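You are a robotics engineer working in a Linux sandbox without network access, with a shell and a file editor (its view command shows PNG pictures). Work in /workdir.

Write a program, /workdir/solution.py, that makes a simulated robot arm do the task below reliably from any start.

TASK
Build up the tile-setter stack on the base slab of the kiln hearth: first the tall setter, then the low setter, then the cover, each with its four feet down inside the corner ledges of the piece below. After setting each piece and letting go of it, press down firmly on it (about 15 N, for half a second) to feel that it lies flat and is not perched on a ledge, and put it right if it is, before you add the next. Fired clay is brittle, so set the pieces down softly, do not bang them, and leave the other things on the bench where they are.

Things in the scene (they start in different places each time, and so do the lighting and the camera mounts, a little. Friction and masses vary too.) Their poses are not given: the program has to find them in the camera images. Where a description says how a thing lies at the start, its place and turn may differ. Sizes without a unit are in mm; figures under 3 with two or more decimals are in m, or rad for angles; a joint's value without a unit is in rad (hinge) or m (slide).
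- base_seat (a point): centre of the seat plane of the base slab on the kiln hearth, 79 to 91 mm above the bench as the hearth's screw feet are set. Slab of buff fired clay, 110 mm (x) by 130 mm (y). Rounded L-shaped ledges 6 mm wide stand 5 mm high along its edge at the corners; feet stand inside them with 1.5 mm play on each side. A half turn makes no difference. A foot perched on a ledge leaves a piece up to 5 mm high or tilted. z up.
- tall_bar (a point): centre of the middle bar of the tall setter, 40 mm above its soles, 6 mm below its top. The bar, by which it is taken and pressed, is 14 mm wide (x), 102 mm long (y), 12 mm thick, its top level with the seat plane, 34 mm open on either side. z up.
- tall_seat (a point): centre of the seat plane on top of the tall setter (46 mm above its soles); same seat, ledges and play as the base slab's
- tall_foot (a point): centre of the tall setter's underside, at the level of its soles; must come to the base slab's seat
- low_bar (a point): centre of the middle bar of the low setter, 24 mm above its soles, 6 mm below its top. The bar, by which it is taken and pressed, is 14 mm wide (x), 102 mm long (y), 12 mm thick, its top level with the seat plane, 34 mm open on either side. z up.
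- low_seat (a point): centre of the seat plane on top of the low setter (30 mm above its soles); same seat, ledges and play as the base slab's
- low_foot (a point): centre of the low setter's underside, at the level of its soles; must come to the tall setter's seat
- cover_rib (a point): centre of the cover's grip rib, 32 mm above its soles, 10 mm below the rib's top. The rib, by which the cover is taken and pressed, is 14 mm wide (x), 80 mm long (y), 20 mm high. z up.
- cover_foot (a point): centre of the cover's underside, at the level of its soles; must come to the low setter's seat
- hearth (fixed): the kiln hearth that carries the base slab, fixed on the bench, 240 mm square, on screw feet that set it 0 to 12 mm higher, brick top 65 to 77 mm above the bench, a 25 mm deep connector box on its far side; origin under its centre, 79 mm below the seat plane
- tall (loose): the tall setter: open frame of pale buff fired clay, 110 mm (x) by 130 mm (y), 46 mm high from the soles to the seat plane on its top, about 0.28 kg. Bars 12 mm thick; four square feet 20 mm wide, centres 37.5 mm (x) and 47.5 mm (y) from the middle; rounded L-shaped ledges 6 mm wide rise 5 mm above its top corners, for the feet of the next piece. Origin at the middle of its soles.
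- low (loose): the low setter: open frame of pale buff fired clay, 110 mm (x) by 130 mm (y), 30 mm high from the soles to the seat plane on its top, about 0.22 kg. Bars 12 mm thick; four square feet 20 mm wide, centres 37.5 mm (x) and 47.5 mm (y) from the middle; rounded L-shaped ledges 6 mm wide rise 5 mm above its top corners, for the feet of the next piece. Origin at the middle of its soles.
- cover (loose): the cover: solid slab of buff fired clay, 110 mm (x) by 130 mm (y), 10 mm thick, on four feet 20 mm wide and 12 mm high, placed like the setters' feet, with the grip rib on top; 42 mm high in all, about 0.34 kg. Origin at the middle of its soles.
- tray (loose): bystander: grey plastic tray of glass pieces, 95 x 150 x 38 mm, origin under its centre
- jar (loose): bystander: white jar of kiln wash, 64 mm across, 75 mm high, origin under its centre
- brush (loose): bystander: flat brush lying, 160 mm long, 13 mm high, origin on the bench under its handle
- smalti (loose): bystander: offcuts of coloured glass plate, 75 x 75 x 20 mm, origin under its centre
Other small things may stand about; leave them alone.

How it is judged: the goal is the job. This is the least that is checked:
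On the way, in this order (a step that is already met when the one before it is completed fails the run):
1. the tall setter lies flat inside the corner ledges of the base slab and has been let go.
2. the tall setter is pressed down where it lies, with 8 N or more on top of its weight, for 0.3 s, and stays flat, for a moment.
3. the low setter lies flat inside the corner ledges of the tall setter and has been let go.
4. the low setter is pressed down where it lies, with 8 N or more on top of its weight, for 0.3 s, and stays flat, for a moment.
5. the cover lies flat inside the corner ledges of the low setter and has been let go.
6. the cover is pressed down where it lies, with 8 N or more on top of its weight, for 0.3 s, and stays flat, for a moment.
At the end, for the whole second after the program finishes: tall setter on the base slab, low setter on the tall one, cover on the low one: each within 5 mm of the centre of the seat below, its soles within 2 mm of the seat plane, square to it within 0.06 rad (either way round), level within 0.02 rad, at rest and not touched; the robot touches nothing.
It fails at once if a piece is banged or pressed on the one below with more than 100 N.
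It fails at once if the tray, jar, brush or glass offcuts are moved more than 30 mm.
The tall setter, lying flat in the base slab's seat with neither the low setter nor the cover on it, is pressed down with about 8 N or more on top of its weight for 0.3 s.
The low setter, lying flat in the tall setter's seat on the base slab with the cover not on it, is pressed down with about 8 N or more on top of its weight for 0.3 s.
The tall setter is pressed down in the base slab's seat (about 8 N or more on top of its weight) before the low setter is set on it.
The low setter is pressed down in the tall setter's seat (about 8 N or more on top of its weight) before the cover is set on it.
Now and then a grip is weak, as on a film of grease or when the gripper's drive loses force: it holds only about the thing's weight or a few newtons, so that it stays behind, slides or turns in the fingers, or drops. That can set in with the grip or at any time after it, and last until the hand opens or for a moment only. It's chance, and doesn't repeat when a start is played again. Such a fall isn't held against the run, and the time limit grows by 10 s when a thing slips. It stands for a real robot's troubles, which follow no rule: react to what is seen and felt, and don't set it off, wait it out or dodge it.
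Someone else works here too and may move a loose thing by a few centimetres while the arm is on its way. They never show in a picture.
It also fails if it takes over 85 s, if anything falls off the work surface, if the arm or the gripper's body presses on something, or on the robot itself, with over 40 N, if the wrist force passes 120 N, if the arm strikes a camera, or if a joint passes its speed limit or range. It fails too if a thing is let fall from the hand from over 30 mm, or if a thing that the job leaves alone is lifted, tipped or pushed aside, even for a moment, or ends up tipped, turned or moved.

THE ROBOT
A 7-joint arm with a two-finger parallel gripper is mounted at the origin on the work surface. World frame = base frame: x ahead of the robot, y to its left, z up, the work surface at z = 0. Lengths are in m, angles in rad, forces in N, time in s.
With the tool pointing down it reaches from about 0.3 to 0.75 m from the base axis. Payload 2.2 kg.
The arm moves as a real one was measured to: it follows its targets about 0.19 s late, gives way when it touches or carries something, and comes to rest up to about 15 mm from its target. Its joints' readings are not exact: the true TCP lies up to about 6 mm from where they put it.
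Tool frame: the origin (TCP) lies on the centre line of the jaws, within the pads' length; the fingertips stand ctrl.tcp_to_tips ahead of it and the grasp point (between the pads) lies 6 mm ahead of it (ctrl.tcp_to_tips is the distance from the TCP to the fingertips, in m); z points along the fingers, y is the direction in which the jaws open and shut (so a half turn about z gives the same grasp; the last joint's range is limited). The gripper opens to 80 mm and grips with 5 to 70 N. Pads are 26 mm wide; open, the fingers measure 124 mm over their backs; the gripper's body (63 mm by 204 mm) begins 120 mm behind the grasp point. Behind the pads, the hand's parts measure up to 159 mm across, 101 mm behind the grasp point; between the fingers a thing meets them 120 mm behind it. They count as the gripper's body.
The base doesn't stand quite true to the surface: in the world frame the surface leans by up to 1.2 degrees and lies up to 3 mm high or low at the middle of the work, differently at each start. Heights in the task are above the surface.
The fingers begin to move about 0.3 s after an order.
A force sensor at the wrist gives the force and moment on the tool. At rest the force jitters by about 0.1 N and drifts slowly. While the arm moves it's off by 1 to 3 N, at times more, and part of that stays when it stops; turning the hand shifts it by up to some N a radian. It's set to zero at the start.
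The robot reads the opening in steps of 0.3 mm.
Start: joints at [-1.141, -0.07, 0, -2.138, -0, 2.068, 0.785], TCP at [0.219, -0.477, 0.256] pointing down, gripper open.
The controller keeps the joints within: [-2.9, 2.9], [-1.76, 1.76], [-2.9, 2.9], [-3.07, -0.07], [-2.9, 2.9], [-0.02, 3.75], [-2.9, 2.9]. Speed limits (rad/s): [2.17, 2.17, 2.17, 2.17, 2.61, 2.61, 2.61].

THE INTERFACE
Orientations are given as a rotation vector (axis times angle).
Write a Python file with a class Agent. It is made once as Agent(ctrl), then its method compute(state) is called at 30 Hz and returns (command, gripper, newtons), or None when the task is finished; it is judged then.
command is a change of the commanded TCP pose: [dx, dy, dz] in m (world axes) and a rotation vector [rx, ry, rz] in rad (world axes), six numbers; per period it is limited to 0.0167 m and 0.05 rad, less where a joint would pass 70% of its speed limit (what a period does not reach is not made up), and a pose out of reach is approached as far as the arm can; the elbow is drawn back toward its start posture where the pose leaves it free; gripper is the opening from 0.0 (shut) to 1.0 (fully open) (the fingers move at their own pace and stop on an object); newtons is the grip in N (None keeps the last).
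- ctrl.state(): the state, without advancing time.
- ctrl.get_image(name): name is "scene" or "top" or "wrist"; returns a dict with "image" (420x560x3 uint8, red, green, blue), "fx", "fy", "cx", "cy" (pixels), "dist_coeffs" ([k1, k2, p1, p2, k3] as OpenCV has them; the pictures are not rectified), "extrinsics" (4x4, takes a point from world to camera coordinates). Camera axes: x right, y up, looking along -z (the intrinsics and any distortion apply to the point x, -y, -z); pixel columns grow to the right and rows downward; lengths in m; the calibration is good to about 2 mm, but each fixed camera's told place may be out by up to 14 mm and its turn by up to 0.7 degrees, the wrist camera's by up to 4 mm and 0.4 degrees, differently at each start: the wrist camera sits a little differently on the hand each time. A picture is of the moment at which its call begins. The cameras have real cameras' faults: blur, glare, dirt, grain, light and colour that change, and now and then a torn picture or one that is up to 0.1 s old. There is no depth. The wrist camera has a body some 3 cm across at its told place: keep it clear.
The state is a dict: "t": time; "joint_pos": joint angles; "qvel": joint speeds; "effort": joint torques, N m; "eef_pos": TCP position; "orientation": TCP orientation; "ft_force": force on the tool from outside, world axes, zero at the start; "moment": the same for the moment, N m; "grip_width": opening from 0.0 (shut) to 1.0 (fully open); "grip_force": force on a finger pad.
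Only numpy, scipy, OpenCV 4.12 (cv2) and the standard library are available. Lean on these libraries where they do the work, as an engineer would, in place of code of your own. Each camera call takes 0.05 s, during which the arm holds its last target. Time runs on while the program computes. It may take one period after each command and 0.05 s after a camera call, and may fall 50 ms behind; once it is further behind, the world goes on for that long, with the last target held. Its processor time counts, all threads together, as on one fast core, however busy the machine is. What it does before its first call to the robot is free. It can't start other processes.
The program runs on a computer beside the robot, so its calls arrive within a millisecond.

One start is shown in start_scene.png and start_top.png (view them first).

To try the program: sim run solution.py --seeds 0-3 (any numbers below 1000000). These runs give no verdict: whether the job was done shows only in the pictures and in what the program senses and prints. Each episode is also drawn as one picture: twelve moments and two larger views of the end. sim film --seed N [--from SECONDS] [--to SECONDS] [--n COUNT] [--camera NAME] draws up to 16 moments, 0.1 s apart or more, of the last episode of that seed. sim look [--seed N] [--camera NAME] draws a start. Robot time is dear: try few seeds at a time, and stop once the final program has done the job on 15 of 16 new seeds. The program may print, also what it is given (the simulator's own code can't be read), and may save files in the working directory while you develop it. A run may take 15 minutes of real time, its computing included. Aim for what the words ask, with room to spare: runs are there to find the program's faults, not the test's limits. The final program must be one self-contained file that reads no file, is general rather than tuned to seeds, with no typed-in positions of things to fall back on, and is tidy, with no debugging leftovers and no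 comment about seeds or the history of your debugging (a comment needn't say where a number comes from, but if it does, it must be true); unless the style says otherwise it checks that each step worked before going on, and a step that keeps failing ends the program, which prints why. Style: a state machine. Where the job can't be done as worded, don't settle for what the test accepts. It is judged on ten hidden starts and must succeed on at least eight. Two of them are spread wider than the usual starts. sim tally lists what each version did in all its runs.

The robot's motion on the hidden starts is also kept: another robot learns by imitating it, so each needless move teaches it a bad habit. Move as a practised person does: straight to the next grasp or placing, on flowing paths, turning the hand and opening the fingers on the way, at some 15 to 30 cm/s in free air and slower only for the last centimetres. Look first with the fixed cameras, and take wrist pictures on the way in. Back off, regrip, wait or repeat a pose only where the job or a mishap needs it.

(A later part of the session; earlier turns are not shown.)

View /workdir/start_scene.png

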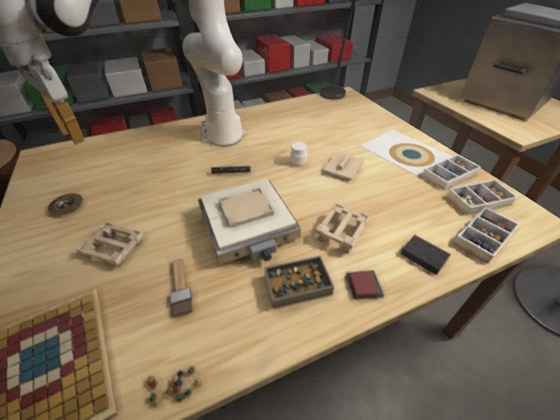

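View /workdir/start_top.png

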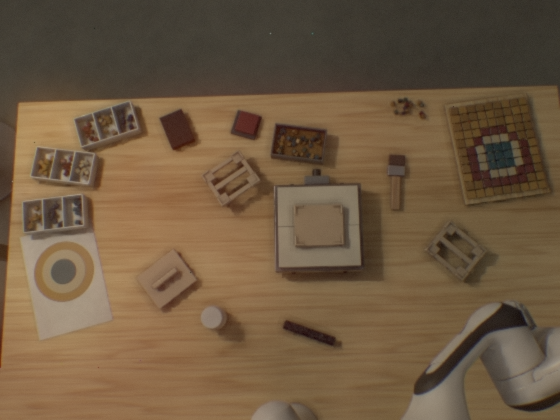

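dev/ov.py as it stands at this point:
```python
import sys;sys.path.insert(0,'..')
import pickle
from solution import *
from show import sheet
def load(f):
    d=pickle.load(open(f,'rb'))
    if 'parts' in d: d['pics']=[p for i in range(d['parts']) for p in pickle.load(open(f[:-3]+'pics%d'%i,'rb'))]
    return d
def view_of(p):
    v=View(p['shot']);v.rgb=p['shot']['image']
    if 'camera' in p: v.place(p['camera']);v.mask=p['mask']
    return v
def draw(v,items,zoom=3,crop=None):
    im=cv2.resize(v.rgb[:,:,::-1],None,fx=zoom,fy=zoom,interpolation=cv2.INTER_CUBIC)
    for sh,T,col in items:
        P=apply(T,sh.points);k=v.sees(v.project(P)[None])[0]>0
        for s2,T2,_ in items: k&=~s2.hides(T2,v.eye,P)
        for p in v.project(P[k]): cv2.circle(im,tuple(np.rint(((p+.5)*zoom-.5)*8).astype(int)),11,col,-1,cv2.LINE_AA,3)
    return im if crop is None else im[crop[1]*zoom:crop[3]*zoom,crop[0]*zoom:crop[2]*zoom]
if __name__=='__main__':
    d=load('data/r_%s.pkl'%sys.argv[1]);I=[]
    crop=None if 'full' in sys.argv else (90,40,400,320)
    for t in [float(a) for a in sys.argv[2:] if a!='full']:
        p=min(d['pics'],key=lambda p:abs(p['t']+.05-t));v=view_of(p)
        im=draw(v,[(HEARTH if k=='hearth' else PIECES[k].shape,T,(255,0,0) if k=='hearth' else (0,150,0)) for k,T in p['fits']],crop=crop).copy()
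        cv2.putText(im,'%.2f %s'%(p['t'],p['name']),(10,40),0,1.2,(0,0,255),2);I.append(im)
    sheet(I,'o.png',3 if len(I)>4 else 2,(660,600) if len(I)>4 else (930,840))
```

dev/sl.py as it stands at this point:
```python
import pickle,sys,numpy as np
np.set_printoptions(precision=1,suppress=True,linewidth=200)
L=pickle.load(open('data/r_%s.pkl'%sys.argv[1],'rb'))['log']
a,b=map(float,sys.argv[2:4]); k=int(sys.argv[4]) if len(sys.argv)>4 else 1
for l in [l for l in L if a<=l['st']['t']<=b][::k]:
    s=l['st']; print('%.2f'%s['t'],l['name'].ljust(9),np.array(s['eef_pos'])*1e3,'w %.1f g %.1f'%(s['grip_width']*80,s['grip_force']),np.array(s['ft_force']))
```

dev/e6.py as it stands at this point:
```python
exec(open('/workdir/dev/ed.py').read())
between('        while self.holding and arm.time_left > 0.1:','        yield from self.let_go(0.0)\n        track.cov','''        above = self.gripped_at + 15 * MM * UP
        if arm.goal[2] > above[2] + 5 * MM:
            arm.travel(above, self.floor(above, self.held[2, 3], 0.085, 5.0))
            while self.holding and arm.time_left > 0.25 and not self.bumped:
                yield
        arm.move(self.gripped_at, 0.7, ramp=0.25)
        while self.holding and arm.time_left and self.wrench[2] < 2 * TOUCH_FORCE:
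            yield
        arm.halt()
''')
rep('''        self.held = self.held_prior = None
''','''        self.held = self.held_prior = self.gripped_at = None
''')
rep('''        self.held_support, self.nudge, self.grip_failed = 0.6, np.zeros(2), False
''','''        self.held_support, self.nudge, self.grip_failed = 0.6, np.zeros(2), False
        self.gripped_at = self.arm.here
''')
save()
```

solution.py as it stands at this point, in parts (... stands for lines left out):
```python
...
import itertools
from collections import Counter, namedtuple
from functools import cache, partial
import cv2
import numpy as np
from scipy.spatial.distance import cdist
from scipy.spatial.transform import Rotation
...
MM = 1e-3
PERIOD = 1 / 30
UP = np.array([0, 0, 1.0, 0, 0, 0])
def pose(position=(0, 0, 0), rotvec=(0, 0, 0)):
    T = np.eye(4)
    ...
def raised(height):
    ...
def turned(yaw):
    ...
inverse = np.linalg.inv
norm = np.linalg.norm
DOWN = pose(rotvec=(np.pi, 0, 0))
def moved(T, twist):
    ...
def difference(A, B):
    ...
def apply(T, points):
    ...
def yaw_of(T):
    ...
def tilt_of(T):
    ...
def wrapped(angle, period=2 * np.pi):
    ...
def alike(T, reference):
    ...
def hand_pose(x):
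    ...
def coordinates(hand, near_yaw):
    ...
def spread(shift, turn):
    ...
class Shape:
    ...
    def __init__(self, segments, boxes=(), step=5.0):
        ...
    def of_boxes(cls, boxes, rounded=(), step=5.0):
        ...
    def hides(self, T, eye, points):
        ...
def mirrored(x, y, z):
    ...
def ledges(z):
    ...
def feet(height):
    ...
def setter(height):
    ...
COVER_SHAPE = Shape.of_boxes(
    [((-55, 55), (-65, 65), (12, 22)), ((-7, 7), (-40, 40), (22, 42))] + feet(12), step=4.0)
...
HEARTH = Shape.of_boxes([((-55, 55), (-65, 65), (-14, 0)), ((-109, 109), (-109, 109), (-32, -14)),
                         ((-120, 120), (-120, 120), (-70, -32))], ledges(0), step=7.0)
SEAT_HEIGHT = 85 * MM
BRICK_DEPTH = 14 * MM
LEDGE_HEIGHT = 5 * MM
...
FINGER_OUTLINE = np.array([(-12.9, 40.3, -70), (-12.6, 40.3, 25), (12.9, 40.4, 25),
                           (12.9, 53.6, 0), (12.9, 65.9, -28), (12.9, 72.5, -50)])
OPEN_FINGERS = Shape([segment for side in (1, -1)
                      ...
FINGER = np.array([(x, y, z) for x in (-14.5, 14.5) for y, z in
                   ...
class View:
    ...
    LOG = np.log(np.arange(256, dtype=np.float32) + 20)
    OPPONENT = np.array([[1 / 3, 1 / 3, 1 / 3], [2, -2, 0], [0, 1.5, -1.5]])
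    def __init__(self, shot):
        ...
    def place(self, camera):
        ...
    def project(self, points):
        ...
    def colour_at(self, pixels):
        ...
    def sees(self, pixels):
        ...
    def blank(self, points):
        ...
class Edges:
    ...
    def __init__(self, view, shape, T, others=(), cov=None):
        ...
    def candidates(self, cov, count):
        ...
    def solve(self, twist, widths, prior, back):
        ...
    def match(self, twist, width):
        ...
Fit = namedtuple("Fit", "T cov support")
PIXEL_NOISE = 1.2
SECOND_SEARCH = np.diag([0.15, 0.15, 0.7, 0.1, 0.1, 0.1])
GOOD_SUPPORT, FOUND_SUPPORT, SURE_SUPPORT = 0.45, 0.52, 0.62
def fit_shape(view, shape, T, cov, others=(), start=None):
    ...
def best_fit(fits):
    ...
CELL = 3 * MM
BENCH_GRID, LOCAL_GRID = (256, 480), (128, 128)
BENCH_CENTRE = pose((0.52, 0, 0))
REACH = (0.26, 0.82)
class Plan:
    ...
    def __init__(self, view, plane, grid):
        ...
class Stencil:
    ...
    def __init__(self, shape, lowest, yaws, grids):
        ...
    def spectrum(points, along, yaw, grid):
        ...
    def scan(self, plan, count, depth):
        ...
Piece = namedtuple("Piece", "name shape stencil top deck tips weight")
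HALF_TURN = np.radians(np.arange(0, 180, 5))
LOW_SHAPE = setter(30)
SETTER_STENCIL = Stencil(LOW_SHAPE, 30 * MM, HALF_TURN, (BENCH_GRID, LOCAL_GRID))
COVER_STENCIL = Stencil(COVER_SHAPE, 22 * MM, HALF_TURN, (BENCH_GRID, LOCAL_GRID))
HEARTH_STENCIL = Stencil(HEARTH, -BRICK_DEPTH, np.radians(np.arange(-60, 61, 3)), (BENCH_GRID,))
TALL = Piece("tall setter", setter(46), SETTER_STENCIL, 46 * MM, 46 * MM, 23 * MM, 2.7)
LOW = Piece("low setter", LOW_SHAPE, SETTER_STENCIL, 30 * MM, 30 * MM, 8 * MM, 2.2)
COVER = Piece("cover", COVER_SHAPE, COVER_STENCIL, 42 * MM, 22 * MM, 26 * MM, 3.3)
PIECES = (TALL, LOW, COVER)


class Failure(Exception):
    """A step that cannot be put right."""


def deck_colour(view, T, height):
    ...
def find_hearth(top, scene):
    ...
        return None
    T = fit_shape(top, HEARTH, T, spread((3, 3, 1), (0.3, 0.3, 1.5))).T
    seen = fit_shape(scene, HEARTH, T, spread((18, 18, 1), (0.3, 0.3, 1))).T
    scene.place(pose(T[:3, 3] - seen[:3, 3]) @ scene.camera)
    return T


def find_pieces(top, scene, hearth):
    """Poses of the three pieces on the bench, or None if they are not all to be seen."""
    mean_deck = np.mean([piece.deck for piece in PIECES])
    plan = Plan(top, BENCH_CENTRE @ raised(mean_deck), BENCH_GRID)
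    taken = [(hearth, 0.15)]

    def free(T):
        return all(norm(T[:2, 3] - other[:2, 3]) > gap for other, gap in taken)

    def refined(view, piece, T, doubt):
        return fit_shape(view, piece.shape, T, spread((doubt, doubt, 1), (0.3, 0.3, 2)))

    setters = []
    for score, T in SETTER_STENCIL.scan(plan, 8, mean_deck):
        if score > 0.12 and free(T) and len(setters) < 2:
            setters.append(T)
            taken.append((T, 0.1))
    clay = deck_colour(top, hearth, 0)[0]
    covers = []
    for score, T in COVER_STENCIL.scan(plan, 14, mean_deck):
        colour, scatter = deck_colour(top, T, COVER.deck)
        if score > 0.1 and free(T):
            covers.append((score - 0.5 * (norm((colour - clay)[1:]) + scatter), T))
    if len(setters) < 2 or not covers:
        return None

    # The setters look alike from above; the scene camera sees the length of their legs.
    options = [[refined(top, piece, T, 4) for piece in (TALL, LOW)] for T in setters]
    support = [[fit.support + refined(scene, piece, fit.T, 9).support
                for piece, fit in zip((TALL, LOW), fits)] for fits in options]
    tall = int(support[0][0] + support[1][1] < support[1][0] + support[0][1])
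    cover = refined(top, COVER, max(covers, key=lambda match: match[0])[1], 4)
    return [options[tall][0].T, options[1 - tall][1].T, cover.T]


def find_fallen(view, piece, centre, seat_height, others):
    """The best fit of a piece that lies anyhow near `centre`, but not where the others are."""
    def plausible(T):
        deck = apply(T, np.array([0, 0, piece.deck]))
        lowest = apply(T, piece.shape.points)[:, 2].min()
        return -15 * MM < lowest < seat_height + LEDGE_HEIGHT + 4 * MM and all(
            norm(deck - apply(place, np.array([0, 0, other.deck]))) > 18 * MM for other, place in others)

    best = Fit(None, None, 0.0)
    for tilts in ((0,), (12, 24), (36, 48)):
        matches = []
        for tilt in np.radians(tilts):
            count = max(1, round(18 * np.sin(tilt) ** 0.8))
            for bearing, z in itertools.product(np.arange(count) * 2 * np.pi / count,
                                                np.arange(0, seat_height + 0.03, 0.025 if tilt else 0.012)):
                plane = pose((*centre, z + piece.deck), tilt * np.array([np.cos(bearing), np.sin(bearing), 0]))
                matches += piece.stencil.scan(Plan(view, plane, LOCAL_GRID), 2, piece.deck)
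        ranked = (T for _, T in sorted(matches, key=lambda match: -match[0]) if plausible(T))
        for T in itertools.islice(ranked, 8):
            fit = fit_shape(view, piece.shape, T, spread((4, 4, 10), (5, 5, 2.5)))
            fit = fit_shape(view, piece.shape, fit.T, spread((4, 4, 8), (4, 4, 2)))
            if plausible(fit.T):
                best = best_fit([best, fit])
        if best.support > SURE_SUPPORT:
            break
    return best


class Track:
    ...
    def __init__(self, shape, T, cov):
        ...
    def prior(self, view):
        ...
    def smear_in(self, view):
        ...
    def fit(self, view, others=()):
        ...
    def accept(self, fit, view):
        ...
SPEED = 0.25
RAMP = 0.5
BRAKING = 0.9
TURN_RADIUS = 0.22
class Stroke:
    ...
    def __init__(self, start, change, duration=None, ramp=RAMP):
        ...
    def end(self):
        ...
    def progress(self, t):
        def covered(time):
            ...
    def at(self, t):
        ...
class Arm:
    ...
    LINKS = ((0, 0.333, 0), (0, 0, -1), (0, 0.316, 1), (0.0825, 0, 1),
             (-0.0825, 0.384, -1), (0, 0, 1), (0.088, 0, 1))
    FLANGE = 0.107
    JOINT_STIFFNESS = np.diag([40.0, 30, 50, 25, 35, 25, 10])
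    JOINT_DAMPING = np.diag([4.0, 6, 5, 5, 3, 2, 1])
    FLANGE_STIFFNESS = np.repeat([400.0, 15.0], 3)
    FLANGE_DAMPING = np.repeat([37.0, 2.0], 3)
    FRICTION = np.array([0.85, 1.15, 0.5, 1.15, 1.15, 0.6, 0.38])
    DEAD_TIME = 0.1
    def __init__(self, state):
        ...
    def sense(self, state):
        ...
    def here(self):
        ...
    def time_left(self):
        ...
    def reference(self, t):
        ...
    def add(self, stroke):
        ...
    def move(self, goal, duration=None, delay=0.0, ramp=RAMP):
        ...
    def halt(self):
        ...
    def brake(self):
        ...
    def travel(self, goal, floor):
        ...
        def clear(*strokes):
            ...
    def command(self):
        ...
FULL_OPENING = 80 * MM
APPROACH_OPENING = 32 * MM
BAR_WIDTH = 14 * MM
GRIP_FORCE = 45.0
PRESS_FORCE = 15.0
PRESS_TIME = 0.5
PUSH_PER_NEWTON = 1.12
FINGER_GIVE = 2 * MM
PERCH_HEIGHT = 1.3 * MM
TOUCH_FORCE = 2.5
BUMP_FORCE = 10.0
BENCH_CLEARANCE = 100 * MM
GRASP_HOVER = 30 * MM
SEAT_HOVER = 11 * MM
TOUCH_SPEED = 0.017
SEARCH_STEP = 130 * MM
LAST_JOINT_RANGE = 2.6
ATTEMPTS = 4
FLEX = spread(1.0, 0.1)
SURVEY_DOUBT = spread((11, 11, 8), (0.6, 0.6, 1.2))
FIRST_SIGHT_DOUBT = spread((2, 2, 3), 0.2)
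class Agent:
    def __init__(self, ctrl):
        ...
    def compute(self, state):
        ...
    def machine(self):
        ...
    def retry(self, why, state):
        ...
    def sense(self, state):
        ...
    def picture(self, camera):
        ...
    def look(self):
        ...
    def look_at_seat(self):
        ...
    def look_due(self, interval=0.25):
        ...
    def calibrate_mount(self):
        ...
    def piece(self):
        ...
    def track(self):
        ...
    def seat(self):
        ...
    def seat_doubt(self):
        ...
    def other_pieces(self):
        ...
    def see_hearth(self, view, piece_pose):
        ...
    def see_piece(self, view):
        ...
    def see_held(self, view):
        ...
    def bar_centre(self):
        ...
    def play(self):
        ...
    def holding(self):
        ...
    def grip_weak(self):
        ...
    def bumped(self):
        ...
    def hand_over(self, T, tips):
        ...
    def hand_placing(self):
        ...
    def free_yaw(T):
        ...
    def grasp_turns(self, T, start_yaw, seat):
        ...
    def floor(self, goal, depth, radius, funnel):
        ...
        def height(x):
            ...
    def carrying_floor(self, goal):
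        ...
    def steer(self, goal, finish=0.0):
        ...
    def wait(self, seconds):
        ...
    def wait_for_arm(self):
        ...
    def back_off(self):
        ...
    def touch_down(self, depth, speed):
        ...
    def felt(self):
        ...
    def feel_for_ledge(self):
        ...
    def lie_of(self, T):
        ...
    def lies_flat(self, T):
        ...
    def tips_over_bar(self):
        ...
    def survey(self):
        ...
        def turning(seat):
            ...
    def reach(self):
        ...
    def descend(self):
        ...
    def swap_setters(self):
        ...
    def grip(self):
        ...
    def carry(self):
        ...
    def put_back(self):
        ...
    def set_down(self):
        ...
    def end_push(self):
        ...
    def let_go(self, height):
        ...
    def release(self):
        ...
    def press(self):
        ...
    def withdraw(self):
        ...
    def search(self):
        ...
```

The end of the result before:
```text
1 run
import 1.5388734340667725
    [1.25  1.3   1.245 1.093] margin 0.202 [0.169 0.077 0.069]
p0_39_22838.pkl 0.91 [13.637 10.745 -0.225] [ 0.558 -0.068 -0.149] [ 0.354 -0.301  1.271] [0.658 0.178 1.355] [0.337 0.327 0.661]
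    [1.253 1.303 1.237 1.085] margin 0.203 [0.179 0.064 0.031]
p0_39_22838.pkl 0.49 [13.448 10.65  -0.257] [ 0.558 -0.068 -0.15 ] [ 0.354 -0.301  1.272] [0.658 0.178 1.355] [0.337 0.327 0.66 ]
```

```bash
cd /workdir/dev; ls -t data/p0_* | head -2; ls data/p0_* | wc -l; cat > tl.py <<'EOF'
import sys;sys.path.insert(0,'..')
from solution import *
import pickle,glob
np.set_printoptions(precision=3,suppress=True,linewidth=220)
out=[]
for f in sorted(glob.glob('data/p0_*'),key=lambda f:int(f.split('_')[1])):
    d=pickle.load(open(f,'rb'))
    top,scene=View(d['im'][0][1]),View(d['im'][1][1])
    h=find_hearth(top,scene);P=find_pieces(top,scene,h)
    out.append((f,d['im'][0][1],d['im'][1][1],h,P,scene.camera))
    r=lambda v,p,T,k: fit_shape(v,p.shape,T,spread((k,k,1),(.3,.3,2)))
    row=[]
    for T in P[:2]:
        T=pose((*T[:2,3],0),(0,0,yaw_of(T)))
        a=[r(top,p,T,4) for p in (TALL,LOW)];b=[r(scene,p,x.T,9) for p,x in zip((TALL,LOW),a)]
        row+=[a[0].support-a[1].support,b[0].support-b[1].support]
    print(f[5:].ljust(18),np.array(row),'top %.3f scene %.3f'%(row[0]-row[2],row[1]-row[3]))
pickle.dump(out[:25],open('data/tl0','wb'));pickle.dump(out[25:],open('data/tl1','wb'))
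EOF
OMP_NUM_THREADS=1 python3 tl.py
```

```text
data/p0_40_10517.pkl
data/p0_39_22838.pkl
41
p0_0_1131.pkl      [ 0.025 -0.01  -0.054 -0.03 ] top 0.079 scene 0.020
p0_1_1132.pkl      [-0.015  0.01  -0.037 -0.101] top 0.022 scene 0.111
p0_2_1639.pkl      [ 0.051  0.106 -0.006 -0.064] top 0.057 scene 0.170
p0_3_1642.pkl      [-0.022  0.073 -0.061 -0.026] top 0.040 scene 0.099
p0_4_1640.pkl      [ 0.005  0.055 -0.029 -0.076] top 0.034 scene 0.132
p0_5_1644.pkl      [-0.006  0.13  -0.068 -0.081] top 0.062 scene 0.211
p0_6_2178.pkl      [ 0.018  0.153 -0.04  -0.097] top 0.058 scene 0.250
p0_7_2613.pkl      [ 0.02  -0.021 -0.036 -0.105] top 0.057 scene 0.084
p0_8_2616.pkl      [ 0.022  0.045 -0.034 -0.071] top 0.056 scene 0.116
p0_9_2610.pkl      [-0.006  0.22  -0.026 -0.02 ] top 0.020 scene 0.240
p0_10_3105.pkl     [ 0.02   0.114 -0.058 -0.083] top 0.078 scene 0.197
p0_11_3722.pkl     [-0.     0.036 -0.02  -0.108] top 0.020 scene 0.144
p0_12_3725.pkl     [ 0.008  0.133 -0.041 -0.056] top 0.049 scene 0.189
p0_13_3729.pkl     [-0.001  0.015  0.006 -0.103] top -0.007 scene 0.118
p0_14_4038.pkl     [-0.018  0.092 -0.021 -0.084] top 0.003 scene 0.176
p0_15_4734.pkl     [ 0.03   0.092 -0.055 -0.139] top 0.086 scene 0.231
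p0_16_17604.pkl    [-0.002  0.096 -0.033 -0.005] top 0.031 scene 0.101
p0_17_17605.pkl    [-0.024 -0.018 -0.076 -0.048] top 0.053 scene 0.031
p0_18_17610.pkl    [-0.033 -0.015 -0.046 -0.103] top 0.013 scene 0.088
p0_19_17611.pkl    [ 0.02   0.113 -0.03  -0.047] top 0.050 scene 0.160
p0_20_18721.pkl    [-0.008  0.16  -0.038 -0.005] top 0.030 scene 0.165
p0_21_18724.pkl    [-0.008  0.161 -0.045  0.046] top 0.037 scene 0.115
p0_22_18718.pkl    [ 0.017  0.124 -0.059 -0.085] top 0.076 scene 0.209
p0_23_18727.pkl    [-0.012  0.035 -0.056 -0.115] top 0.045 scene 0.150
p0_24_19521.pkl    [ 0.015  0.074 -0.013 -0.075] top 0.028 scene 0.150
p0_25_19621.pkl    [-0.01  -0.039 -0.04  -0.099] top 0.030 scene 0.060
p0_26_19595.pkl    [ 0.021  0.033 -0.061 -0.092] top 0.082 scene 0.125
p0_27_19745.pkl    [-0.011  0.074 -0.032 -0.086] top 0.021 scene 0.159
p0_28_20576.pkl    [ 0.017  0.008 -0.03  -0.117] top 0.047 scene 0.125
p0_29_20601.pkl    [ 0.014  0.15  -0.042 -0.112] top 0.056 scene 0.262
p0_30_20645.pkl    [-0.015  0.13  -0.011 -0.052] top -0.005 scene 0.182
p0_31_20763.pkl    [-0.008 -0.018 -0.041 -0.181] top 0.034 scene 0.163
p0_32_21572.pkl    [-0.014  0.018 -0.05  -0.12 ] top 0.036 scene 0.139
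p0_33_21626.pkl    [-0.003 -0.001 -0.009 -0.026] top 0.006 scene 0.025
p0_34_21678.pkl    [ 0.008 -0.006 -0.052 -0.152] top 0.060 scene 0.146
p0_35_21848.pkl    [-0.016  0.042 -0.017 -0.059] top 0.001 scene 0.101
p0_36_22517.pkl    [-0.006 -0.013 -0.046 -0.069] top 0.040 scene 0.057
p0_37_22573.pkl    [ 0.009 -0.009 -0.028 -0.086] top 0.038 scene 0.077
p0_38_22576.pkl    [-0.014 -0.035 -0.054 -0.095] top 0.040 scene 0.060
p0_39_22838.pkl    [ 0.01   0.141 -0.005 -0.046] top 0.015 scene 0.187
p0_40_10517.pkl    [-0.023  0.11   0.011  0.011] top -0.035 scene 0.099
```

```bash
cd /workdir/dev; cat > tl2.py <<'EOF'
import sys;sys.path.insert(0,'..')
from solution import *
import pickle,glob,copy
np.set_printoptions(precision=3,suppress=True,linewidth=220)
D=pickle.load(open('data/tl0','rb'))+pickle.load(open('data/tl1','rb'))
print(D[-1][4][0][:3,3])
def part(shape,k):
    s=copy.copy(shape);s.points,s.along=shape.points[k],shape.along[k];return s
FT,FL=setter(46),setter(30)
def fine(h):
    z=(h-12,h)
    frame = (mirrored((25, 55), (35, 65), z) + mirrored((41, 53), (-35, 35), z)+ mirrored((-25, 25), (51, 63), z) + [((-7, 7), (-51, 51), z)])
    s=Shape.of_boxes(frame+feet(z[0]),ledges(h),step=2.0);return s
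a,b=fine(46),fine(30)
LT=part(a,a.points[:,2]<15*MM);LL=part(b,b.points[:,2]<1*MM);ST=part(a,a.points[:,2]<1*MM)
def sup(v,s,T):
    e=Edges(v,s,T);return np.sqrt(e.match(np.zeros(6),1.0)[1]).mean() if e.usable else 0.4
R=[]
for f,top,scene,h,P,cam in D:
    top,scene=View(top),View(scene);scene.place(cam)
    r=lambda v,p,T,k: fit_shape(v,p.shape,T,spread((k,k,1),(.3,.3,2)))
    row=[]
    for T in P[:2]:
        T=pose((*T[:2,3],0),(0,0,yaw_of(T)))
        a=[r(top,p,T,4) for p in (TALL,LOW)];b=[r(scene,p,x.T,9) for p,x in zip((TALL,LOW),a)]
        x=[]
        for v,fits in((top,a),(scene,b)):
            k=int(fits[1].support>fits[0].support);deck=fits[k].T@raised(PIECES[k].top)
            Ts=[deck@raised(-p.top) for p in (TALL,LOW)]
            s=[fit_shape(v,p.shape,T,spread((2,2,1),(.3,.3,1)),start=T).support for p,T in zip((TALL,LOW),Ts)]
            x+=[fits[0].support-fits[1].support,s[0]-s[1],sup(v,LT,Ts[0])-sup(v,LL,Ts[1]),sup(v,LT,Ts[0])]
        row.append(x)
    R.append(np.subtract(*row))
R=np.array(R);print(R[[0,13,17,25,33,36,40]]);print('mean',R.mean(0));print('snr ',R.mean(0)/R.std(0));print('min ',R.min(0))
for c in([0,4],[1,5],[2,6],[3,7]):
    s=R[:,c].sum(1);print(c,s.mean()/s.std(),np.sort(s)[:4]/s.std())
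EOF
OMP_NUM_THREADS=1 python3 tl2.py
```

```text
[ 0.563  0.239 -0.   ]
[[ 0.079  0.031  0.251  0.237  0.02  -0.005 -0.    -0.076]
 [-0.007 -0.008 -0.06   0.082  0.118  0.065  0.567  0.253]
 [ 0.053  0.011  0.104  0.1    0.031  0.029  0.272  0.13 ]
 [ 0.03   0.014  0.018  0.018  0.06   0.066  0.557  0.275]
 [ 0.006  0.023  0.185  0.175  0.025  0.046  0.211  0.218]
 [ 0.04   0.007 -0.153 -0.153  0.057  0.059  0.504  0.326]
 [-0.035 -0.016 -0.114 -0.117  0.099 -0.026 -0.322  0.08 ]]
mean [0.038 0.011 0.123 0.083 0.137 0.05  0.431 0.249]
snr  [1.445 0.911 0.656 0.606 2.289 1.931 2.072 2.562]
min  [-0.035 -0.016 -0.216 -0.187  0.02  -0.026 -0.322 -0.076]
[0, 4] 2.4999316838822114 [0.446 0.917 1.192 1.285]
[1, 5] 2.013557146395994 [-1.392  0.314  0.62   0.803]
[2, 6] 1.8637822855877868 [-1.467  0.482  0.546  0.671]
[3, 7] 2.0498291886420548 [-0.231  0.23   0.316  0.346]
```

```bash
cd /workdir/dev; cat > tl3.py <<'EOF'
import sys;sys.path.insert(0,'..')
from solution import *
import pickle,glob,copy
from ov import load
np.set_printoptions(precision=2,suppress=True,linewidth=220)
D=pickle.load(open('data/tl0','rb'))+pickle.load(open('data/tl1','rb'))
D[-1][4][:2]=D[-1][4][1::-1]
for k in ('2507','6998','64957','52347','13893'):
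    p=load('data/r_%s.pkl'%k)['pics'];top,scene=View(p[1]['shot']),View(p[2]['shot']);h=find_hearth(top,scene)
    D.append((k,p[1]['shot'],p[2]['shot'],h,find_pieces(top,scene,h),scene.camera))
def lead(v,T,doubt,sd):
    fits=[fit_shape(v,p.shape,T,spread((doubt,doubt,1),(.3,.3,2))) for p in (TALL,LOW)]
    k=int(fits[1].support>fits[0].support);deck=fits[k].T@raised(PIECES[k].top)
    s=[fit_shape(v,p.shape,deck@raised(-p.top),sd,start=deck@raised(-p.top)).support for p in (TALL,LOW)]
    return fits[0].support-fits[1].support,s[0]-s[1],max(s[0],fits[0].support)-max(s[1],fits[1].support)
for doubt,sd in((9,spread((2,2,1),(.3,.3,1))),(13,spread((2,2,1),(.3,.3,1))),(13,spread(4,(1.5,1.5,1.5)))):
    R=[]
    for f,top,scene,h,P,cam in D:
        top,scene=View(top),View(scene);scene.place(cam);row=[]
        for T in P[:2]:
            T=pose((*T[:2,3],0),(0,0,yaw_of(T)))
            row.append(lead(top,T,4,sd)+lead(scene,T,doubt,sd))
        R.append(np.subtract(*row))
    R=np.array(R);print(doubt)
    for c in([0,3],[1,4],[2,5],[4],[0,4],[0,1,3,4,4]):
        s=R[:,c].sum(1);print('  ',c,'%.2f'%(s.mean()/s.std()),np.sort(s)[:5]/s.mean(),np.argsort(s)[:3])
EOF
OMP_NUM_THREADS=1 python3 tl3.py
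```

```text
9
   [0, 3] 2.33 [-0.14  0.19  0.5   0.56  0.59] [40 33  4]
   [1, 4] 2.51 [0.18 0.34 0.35 0.38 0.51] [14  4 39]
   [2, 5] 2.45 [0.18 0.19 0.35 0.36 0.43] [14 20  4]
   [4] 2.23 [-0.14  0.26  0.38  0.38  0.44] [ 0  4 16]
   [0, 4] 2.64 [0.24 0.48 0.5  0.51 0.55] [14 39  9]
   [0, 1, 3, 4, 4] 2.72 [0.15 0.42 0.43 0.52 0.53] [40  4  0]
13
   [0, 3] 2.34 [0.11 0.23 0.43 0.48 0.48] [21 33 40]
   [1, 4] 2.54 [0.17 0.31 0.36 0.52 0.53] [14  4 39]
   [2, 5] 2.41 [0.18 0.2  0.32 0.37 0.41] [14 20  4]
   [4] 2.32 [0.22 0.32 0.35 0.37 0.37] [ 4 40 38]
   [0, 4] 2.58 [0.24 0.38 0.48 0.49 0.54] [14 33 39]
   [0, 1, 3, 4, 4] 2.73 [0.38 0.43 0.43 0.44 0.53] [14  4 40]
13
   [0, 3] 2.34 [0.11 0.23 0.43 0.48 0.48] [21 33 40]
   [1, 4] 2.65 [0.2  0.31 0.39 0.49 0.54] [14  4 40]
   [2, 5] 2.51 [0.2  0.21 0.26 0.32 0.52] [20 14  4]
   [4] 2.48 [0.16 0.38 0.43 0.46 0.51] [ 4 16 40]
   [0, 4] 2.64 [0.29 0.44 0.45 0.5  0.51] [14 33  4]
   [0, 1, 3, 4, 4] 2.80 [0.41 0.41 0.42 0.48 0.53] [14  4 40]
```

```bash
cd /workdir && cp solution.py dev/v6.py && python3 - <<'EOF'
exec(open('/workdir/dev/ed.py').read())
between('''    # The setters look alike from above''','''def find_fallen''','''    options = [[fit_on_bench(top, piece, T, 4) for piece in SETTERS] for T in setters]
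    tall, low = sorted(options, key=lambda fits: -tallness(scene, fits))
    cover = fit_on_bench(top, COVER, max(covers, key=lambda match: match[0])[1], 4)
    return [tall[0].T, low[1].T, cover.T]


''')
rep('''    def refined(view, piece, T, doubt):
        return fit_shape(view, piece.shape, T, spread((doubt, doubt, 1), (0.3, 0.3, 2)))

''','')
rep('''def find_pieces(''','''def fit_on_bench(view, piece, T, doubt):
    return fit_shape(view, piece.shape, T, spread((doubt, doubt, 1), (0.3, 0.3, 2)))


def tallness(scene, top_fits):
    """How much better a setter passes for the tall one than for the low one.

    They look much alike from above, but the scene camera sees the length of their legs. There
    each is fitted on its own, and then both with their tops where the better fit has it.
    """
    free = [fit_on_bench(scene, piece, fit.T, 13) for piece, fit in zip(SETTERS, top_fits)]
    better, fit = max(zip(SETTERS, free), key=lambda pair: pair[1].support)
    starts = [fit.T @ raised(better.top - piece.top) for piece in SETTERS]
    level = [fit_shape(scene, piece.shape, T, spread(4, 1.5), start=T) for piece, T in zip(SETTERS, starts)]
    return sum(weight * (tall.support - low.support)
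               for weight, (tall, low) in ((1, top_fits), (1, free), (2, level)))


def find_pieces(''')
rep("PIECES = (TALL, LOW, COVER)\n","SETTERS, PIECES = (TALL, LOW), (TALL, LOW, COVER)\n")
save()
EOF
python3 -m pyflakes solution.py; cd dev; cat > tl4.py <<'EOF'
import sys,time;sys.path.insert(0,'..')
from solution import *
import solution as S,pickle,glob
D=pickle.load(open('data/tl0','rb'))+pickle.load(open('data/tl1','rb'))
D[-1][4][:2]=D[-1][4][1::-1]
v=[];tn=S.tallness
def t2(*a): v.append(tn(*a));return v[-1]
S.tallness=t2;M=[];t0=time.process_time()
for f,_,_,h,P,cam in D:
    d=pickle.load(open(f,'rb'))
    for k in(0,3):
        top,scene=View(d['im'][k][1]),View(d['im'][k+1][1]);Q=find_pieces(top,scene,find_hearth(top,scene))
        ok=all(norm(a[:2,3]-b[:2,3])<.012 for a,b in zip(P,Q));M.append(abs(v[-1]-v[-2])*(1 if ok else -1))
print(np.sort(M)[:8].round(3),np.mean(M),(time.process_time()-t0)/len(M))
EOF
OMP_NUM_THREADS=1 python3 tl4.py
```

```text
[0.048 0.076 0.092 0.103 0.104 0.119 0.122 0.128] 0.2541536886669149 0.7164996589634146
```

```bash
cd /workdir; md5sum solution.py; for s in 300-303 304-307; do sim run solution.py --seeds $s | grep -v "^  printed"; done
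```

```text
1abfe23fe425794c08109c71a992b4d6  solution.py
seed 300: ran (37.43 s, 0.44 s of it while the program computed)
  peaks (forces smoothed over 0.04 s; joint_speed as a share of its limit): {'wrist_N': 15.5, 'joint_speed': 0.55}; upsets: ['tall was moved 15 mm at 3.5 s']
    14.2 s: the tall setter is pressed and lies flat.
    17.2 s: the low setter is slipping; trying again.
    25.8 s: the low setter is pressed and lies flat.
    35.3 s: the cover is pressed and lies flat.
seed 301: ran (38.05 s, 0.68 s of it while the program computed)
  peaks (forces smoothed over 0.04 s; joint_speed as a share of its limit): {'wrist_N': 16.09, 'joint_speed': 0.54}; upsets: ['tall was moved 23 mm at 1.4 s']
    11.4 s: the tall setter is pressed and lies flat.
    21.8 s: the low setter is pressed and lies flat.
    26.1 s: the cover slipped from the fingers; trying again.
    36.0 s: the cover is pressed and lies flat.
seed 302: ran (34.98 s, 0.33 s of it while the program computed)
  peaks (forces smoothed over 0.04 s; joint_speed as a share of its limit): {'wrist_N': 15.99, 'joint_speed': 0.54}; upsets: ['tall was moved 35 mm at 3.3 s']
    12.3 s: the tall setter is pressed and lies flat.
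    23.0 s: the low setter is pressed and lies flat.
    32.9 s: the cover is pressed and lies flat.
seed 303: ran (31.66 s, 0.86 s of it while the program computed)
  peaks (forces smoothed over 0.04 s; joint_speed as a share of its limit): {'wrist_N': 15.66, 'joint_speed': 0.38}
    10.7 s: the tall setter is pressed and lies flat.
    20.4 s: the low setter is pressed and lies flat.
    29.6 s: the cover is pressed and lies flat.
seed 300 drawn, picture: /workdir/pics/film_88_300.png
seed 301 drawn, picture: /workdir/pics/film_88_301.png
seed 302 drawn, picture: /workdir/pics/film_88_302.png
seed 303 drawn, picture: /workdir/pics/film_88_303.png
4 run
seed 304: ran (35.03 s, 0.7 s of it while the program computed)
  peaks (forces smoothed over 0.04 s; joint_speed as a share of its limit): {'wrist_N': 15.77, 'joint_speed': 0.39}
    12.4 s: the tall setter is pressed and lies flat.
    22.9 s: the low setter is pressed and lies flat.
    32.9 s: the cover is pressed and lies flat.
seed 305: ran (34.06 s, 0.66 s of it while the program computed)
  peaks (forces smoothed over 0.04 s; joint_speed as a share of its limit): {'wrist_N': 15.96, 'joint_speed': 0.44}; upsets: ['tall was moved 32 mm at 3.4 s']
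    12.2 s: the tall setter is pressed and lies flat.
    22.8 s: the low setter is pressed and lies flat.
    32.0 s: the cover is pressed and lies flat.
seed 306: ran (33.43 s, 0.8 s of it while the program computed)
  peaks (forces smoothed over 0.04 s; joint_speed as a share of its limit): {'wrist_N': 16.03, 'joint_speed': 0.34}; upsets: ['tall was moved 31 mm at 1.3 s']
    10.4 s: the tall setter is pressed and lies flat.
    20.2 s: the low setter is pressed and lies flat.
    31.3 s: the cover is pressed and lies flat.
seed 307: ran (36.27 s, 0.85 s of it while the program computed)
  peaks (forces smoothed over 0.04 s; joint_speed as a share of its limit): {'wrist_N': 15.81, 'joint_speed': 0.42}
    13.3 s: the tall setter is pressed and lies flat.
    23.6 s: the low setter is pressed and lies flat.
    34.2 s: the cover is pressed and lies flat.
seed 304 drawn, picture: /workdir/pics/film_92_304.png
seed 305 drawn, picture: /workdir/pics/film_92_305.png
seed 306 drawn, picture: /workdir/pics/film_92_306.png
seed 307 drawn, picture: /workdir/pics/film_92_307.png
4 run
```

```bash
cd /workdir; for s in 308-311 312-315; do sim run solution.py --seeds $s | grep -v "^  printed"; done; sim film --seed 301 --from 24.5 --to 31 --n 12
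```

```text
seed 308: ran (34.05 s, 0.82 s of it while the program computed)
  peaks (forces smoothed over 0.04 s; joint_speed as a share of its limit): {'wrist_N': 16.29, 'joint_speed': 0.39}; upsets: ['tall was moved 21 mm at 1.9 s']
    10.8 s: the tall setter is pressed and lies flat.
    21.8 s: the low setter is pressed and lies flat.
    31.9 s: the cover is pressed and lies flat.
seed 309: ran (34.03 s, 0.3 s of it while the program computed)
  peaks (forces smoothed over 0.04 s; joint_speed as a share of its limit): {'wrist_N': 15.72, 'joint_speed': 0.56}
    12.4 s: the tall setter is pressed and lies flat.
    22.8 s: the low setter is pressed and lies flat.
    31.9 s: the cover is pressed and lies flat.
seed 310: ran (34.58 s, 0.41 s of it while the program computed)
  peaks (forces smoothed over 0.04 s; joint_speed as a share of its limit): {'wrist_N': 15.78, 'joint_speed': 0.56}
    12.8 s: the tall setter is pressed and lies flat.
    22.1 s: the low setter is pressed and lies flat.
    32.5 s: the cover is pressed and lies flat.
seed 311: ran (32.42 s, 0.62 s of it while the program computed)
  peaks (forces smoothed over 0.04 s; joint_speed as a share of its limit): {'wrist_N': 15.89, 'joint_speed': 0.42}
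    10.1 s: the tall setter is pressed and lies flat.
    20.1 s: the low setter is pressed and lies flat.
    30.3 s: the cover is pressed and lies flat.
seed 308 drawn, picture: /workdir/pics/film_96_308.png
seed 309 drawn, picture: /workdir/pics/film_96_309.png
seed 310 drawn, picture: /workdir/pics/film_96_310.png
seed 311 drawn, picture: /workdir/pics/film_96_311.png
4 run
seed 312: ran (41.19 s, 0.36 s of it while the program computed)
  peaks (forces smoothed over 0.04 s; joint_speed as a share of its limit): {'wrist_N': 15.0, 'joint_speed': 0.38}; upsets: ['tall was moved 31 mm at 3.9 s']
    6.1 s: the tall setter is slipping; trying again.
    15.3 s: the tall setter is pressed and lies flat.
    26.3 s: the low setter is pressed and lies flat.
    30.1 s: the cover is slipping; trying again.
    39.1 s: the cover is pressed and lies flat.
seed 313: ran (32.33 s, 0.28 s of it while the program computed)
  peaks (forces smoothed over 0.04 s; joint_speed as a share of its limit): {'wrist_N': 16.75, 'joint_speed': 0.36}; upsets: ['tall was moved 16 mm at 1.0 s']
    10.1 s: the tall setter is pressed and lies flat.
    21.1 s: the low setter is pressed and lies flat.
    30.2 s: the cover is pressed and lies flat.
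seed 314: ran (35.6 s, 0.43 s of it while the program computed)
  peaks (forces smoothed over 0.04 s; joint_speed as a share of its limit): {'wrist_N': 16.02, 'joint_speed': 0.56}; upsets: ['tall was moved 18 mm at 3.6 s']
    13.2 s: the tall setter is pressed and lies flat.
    23.0 s: the low setter is pressed and lies flat.
    33.5 s: the cover is pressed and lies flat.
seed 315: ran (34.87 s, 0.42 s of it while the program computed)
  peaks (forces smoothed over 0.04 s; joint_speed as a share of its limit): {'wrist_N': 16.2, 'joint_speed': 0.54}
    13.0 s: the tall setter is pressed and lies flat.
    23.2 s: the low setter is pressed and lies flat.
    32.8 s: the cover is pressed and lies flat.
seed 312 drawn, picture: /workdir/pics/film_100_312.png
seed 313 drawn, picture: /workdir/pics/film_100_313.png
seed 314 drawn, picture: /workdir/pics/film_100_314.png
seed 315 drawn, picture: /workdir/pics/film_100_315.png
4 run
picture: /workdir/pics/part_1_301.png
```

```bash
cd /workdir; python3 - <<'EOF'
import cv2,glob,numpy as np
I=[]
for n in range(300,316):
    im=cv2.imread(glob.glob('pics/film_*_%d.png'%n)[0])
    w=im[720:1040,90:440]; s=cv2.resize(im[450+60:450+160,900+90:900+200],(352,320),interpolation=cv2.INTER_CUBIC)
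    t=np.hstack([w,s]); cv2.putText(t,str(n),(5,25),0,.9,(0,0,255),2); I.append(cv2.resize(t,None,fx=.7,fy=.7,interpolation=cv2.INTER_AREA))
cv2.imwrite('dev/o.png',np.vstack([np.hstack(I[i:i+4]) for i in range(0,16,4)]))
EOF
md5sum solution.py; sim tally | tail -12; grep -nE "seed|debug|open\(|TODO" solution.py
```

View /workdir/dev/o.png

View /workdir/pics/part_1_301.png

```text
1abfe23fe425794c08109c71a992b4d6  solution.py
version 10, dev/logged.py: 4 runs, on seeds 4,8-10; peak wrist force 17 N, highest fall 0 mm, largest shift of a thing to be left alone 0 mm
version 11, dev/logged.py: 1 runs, on seeds 11; peak wrist force 16 N, highest fall 0 mm, largest shift of a thing to be left alone 0 mm
version 12, dev/logged.py: 1 runs, on seeds 12; peak wrist force 16 N, highest fall 0 mm, largest shift of a thing to be left alone 0 mm
version 13, dev/logged.py: 1 runs, on seeds 13; peak wrist force 16 N, highest fall 118 mm, largest shift of a thing to be left alone 0 mm
version 14, dev/logged.py: 1 runs, on seeds 14; peak wrist force 5 N, highest fall 22 mm, largest shift of a thing to be left alone 0 mm
version 15, dev/logged.py: 1 runs, on seeds 15; peak wrist force 5 N, highest fall 34 mm, largest shift of a thing to be left alone 0 mm
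version 16, dev/logged.py: 1 runs, on seeds 16; peak wrist force 16 N, highest fall 82 mm, largest shift of a thing to be left alone 16 mm
version 17, dev/logged.py: 1 runs, on seeds 17; peak wrist force 16 N, highest fall 0 mm, largest shift of a thing to be left alone 0 mm
version 18, dev/logged.py: 4 runs, on seeds 105-106,117,120; peak wrist force 17 N, highest fall 0 mm, largest shift of a thing to be left alone 0 mm
version 19, dev/logged.py: 4 runs, on seeds 18-20,120; peak wrist force 16 N, highest fall 0 mm, largest shift of a thing to be left alone 0 mm
version 20, solution.py: 8 runs, on seeds 200-207; peak wrist force 17 N, highest fall 0 mm, largest shift of a thing to be left alone 0 mm
version 21, solution.py as it stands: 16 runs, on seeds 300-315; peak wrist force 17 N, highest fall 110 mm, largest shift of a thing to be left alone 0 mm
```

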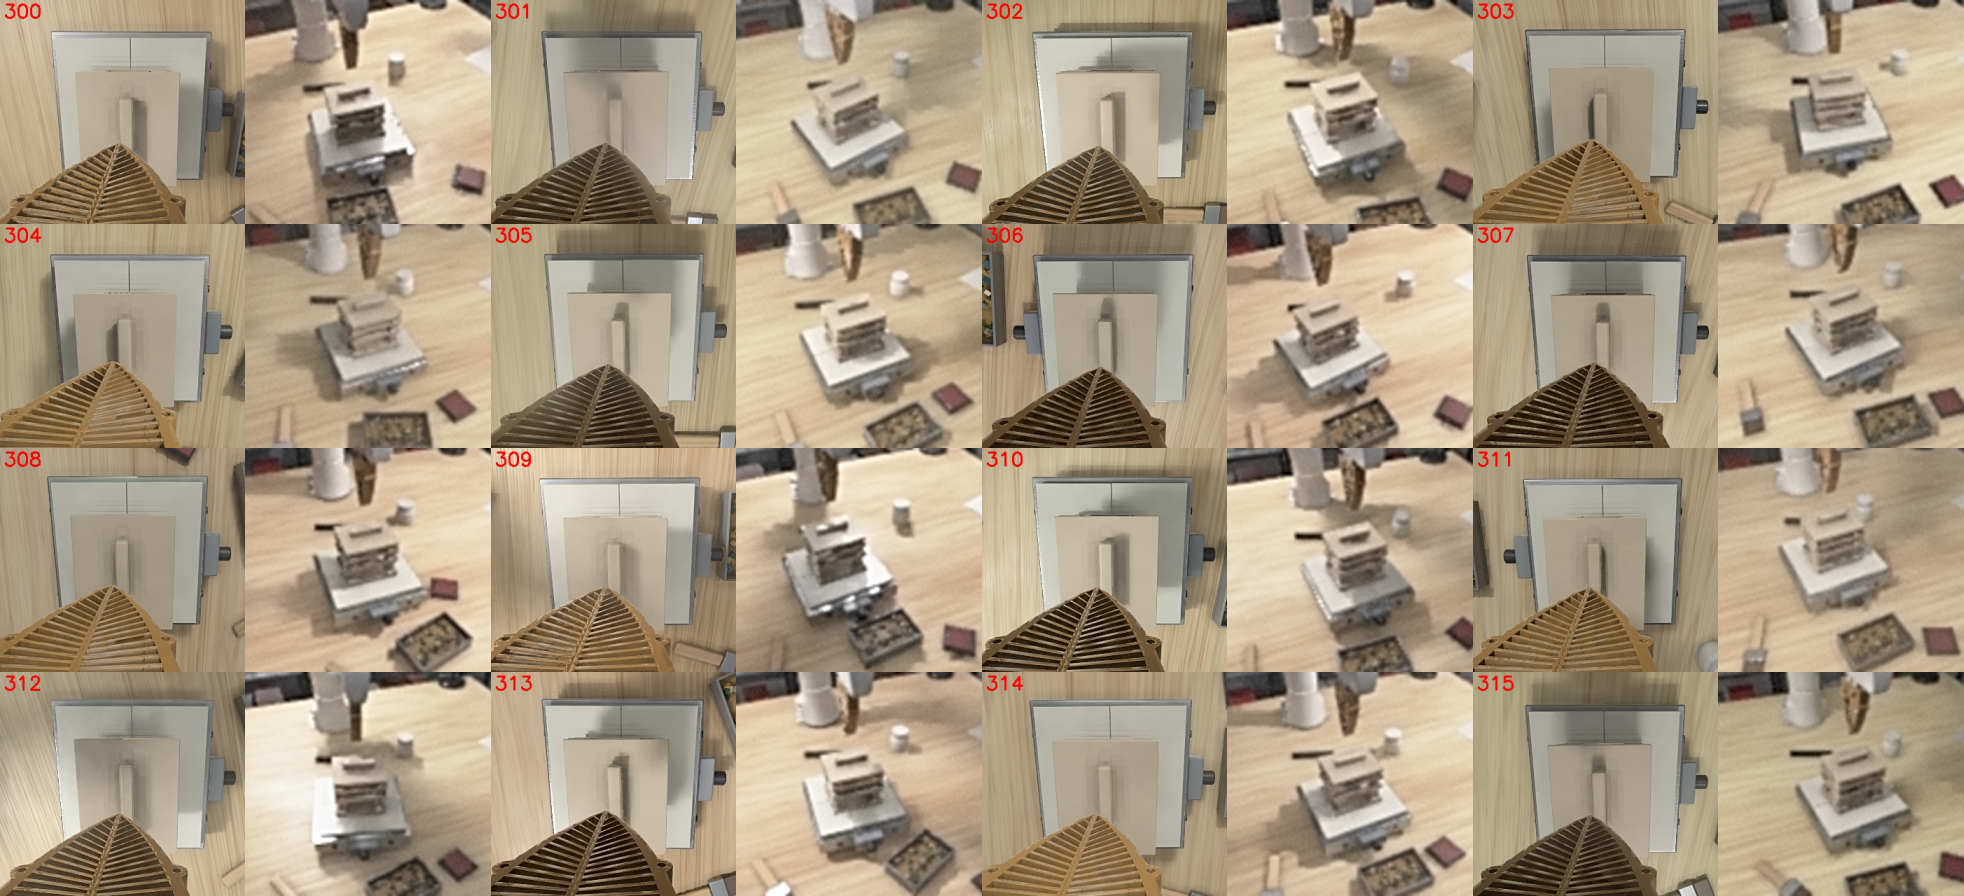

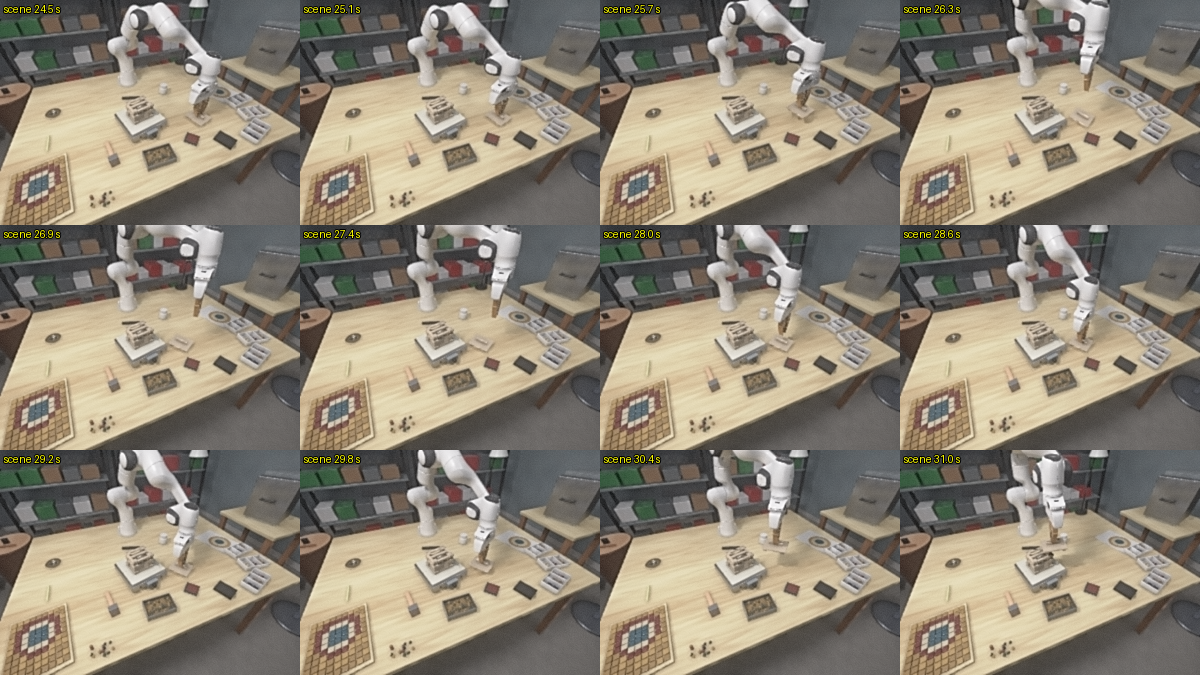

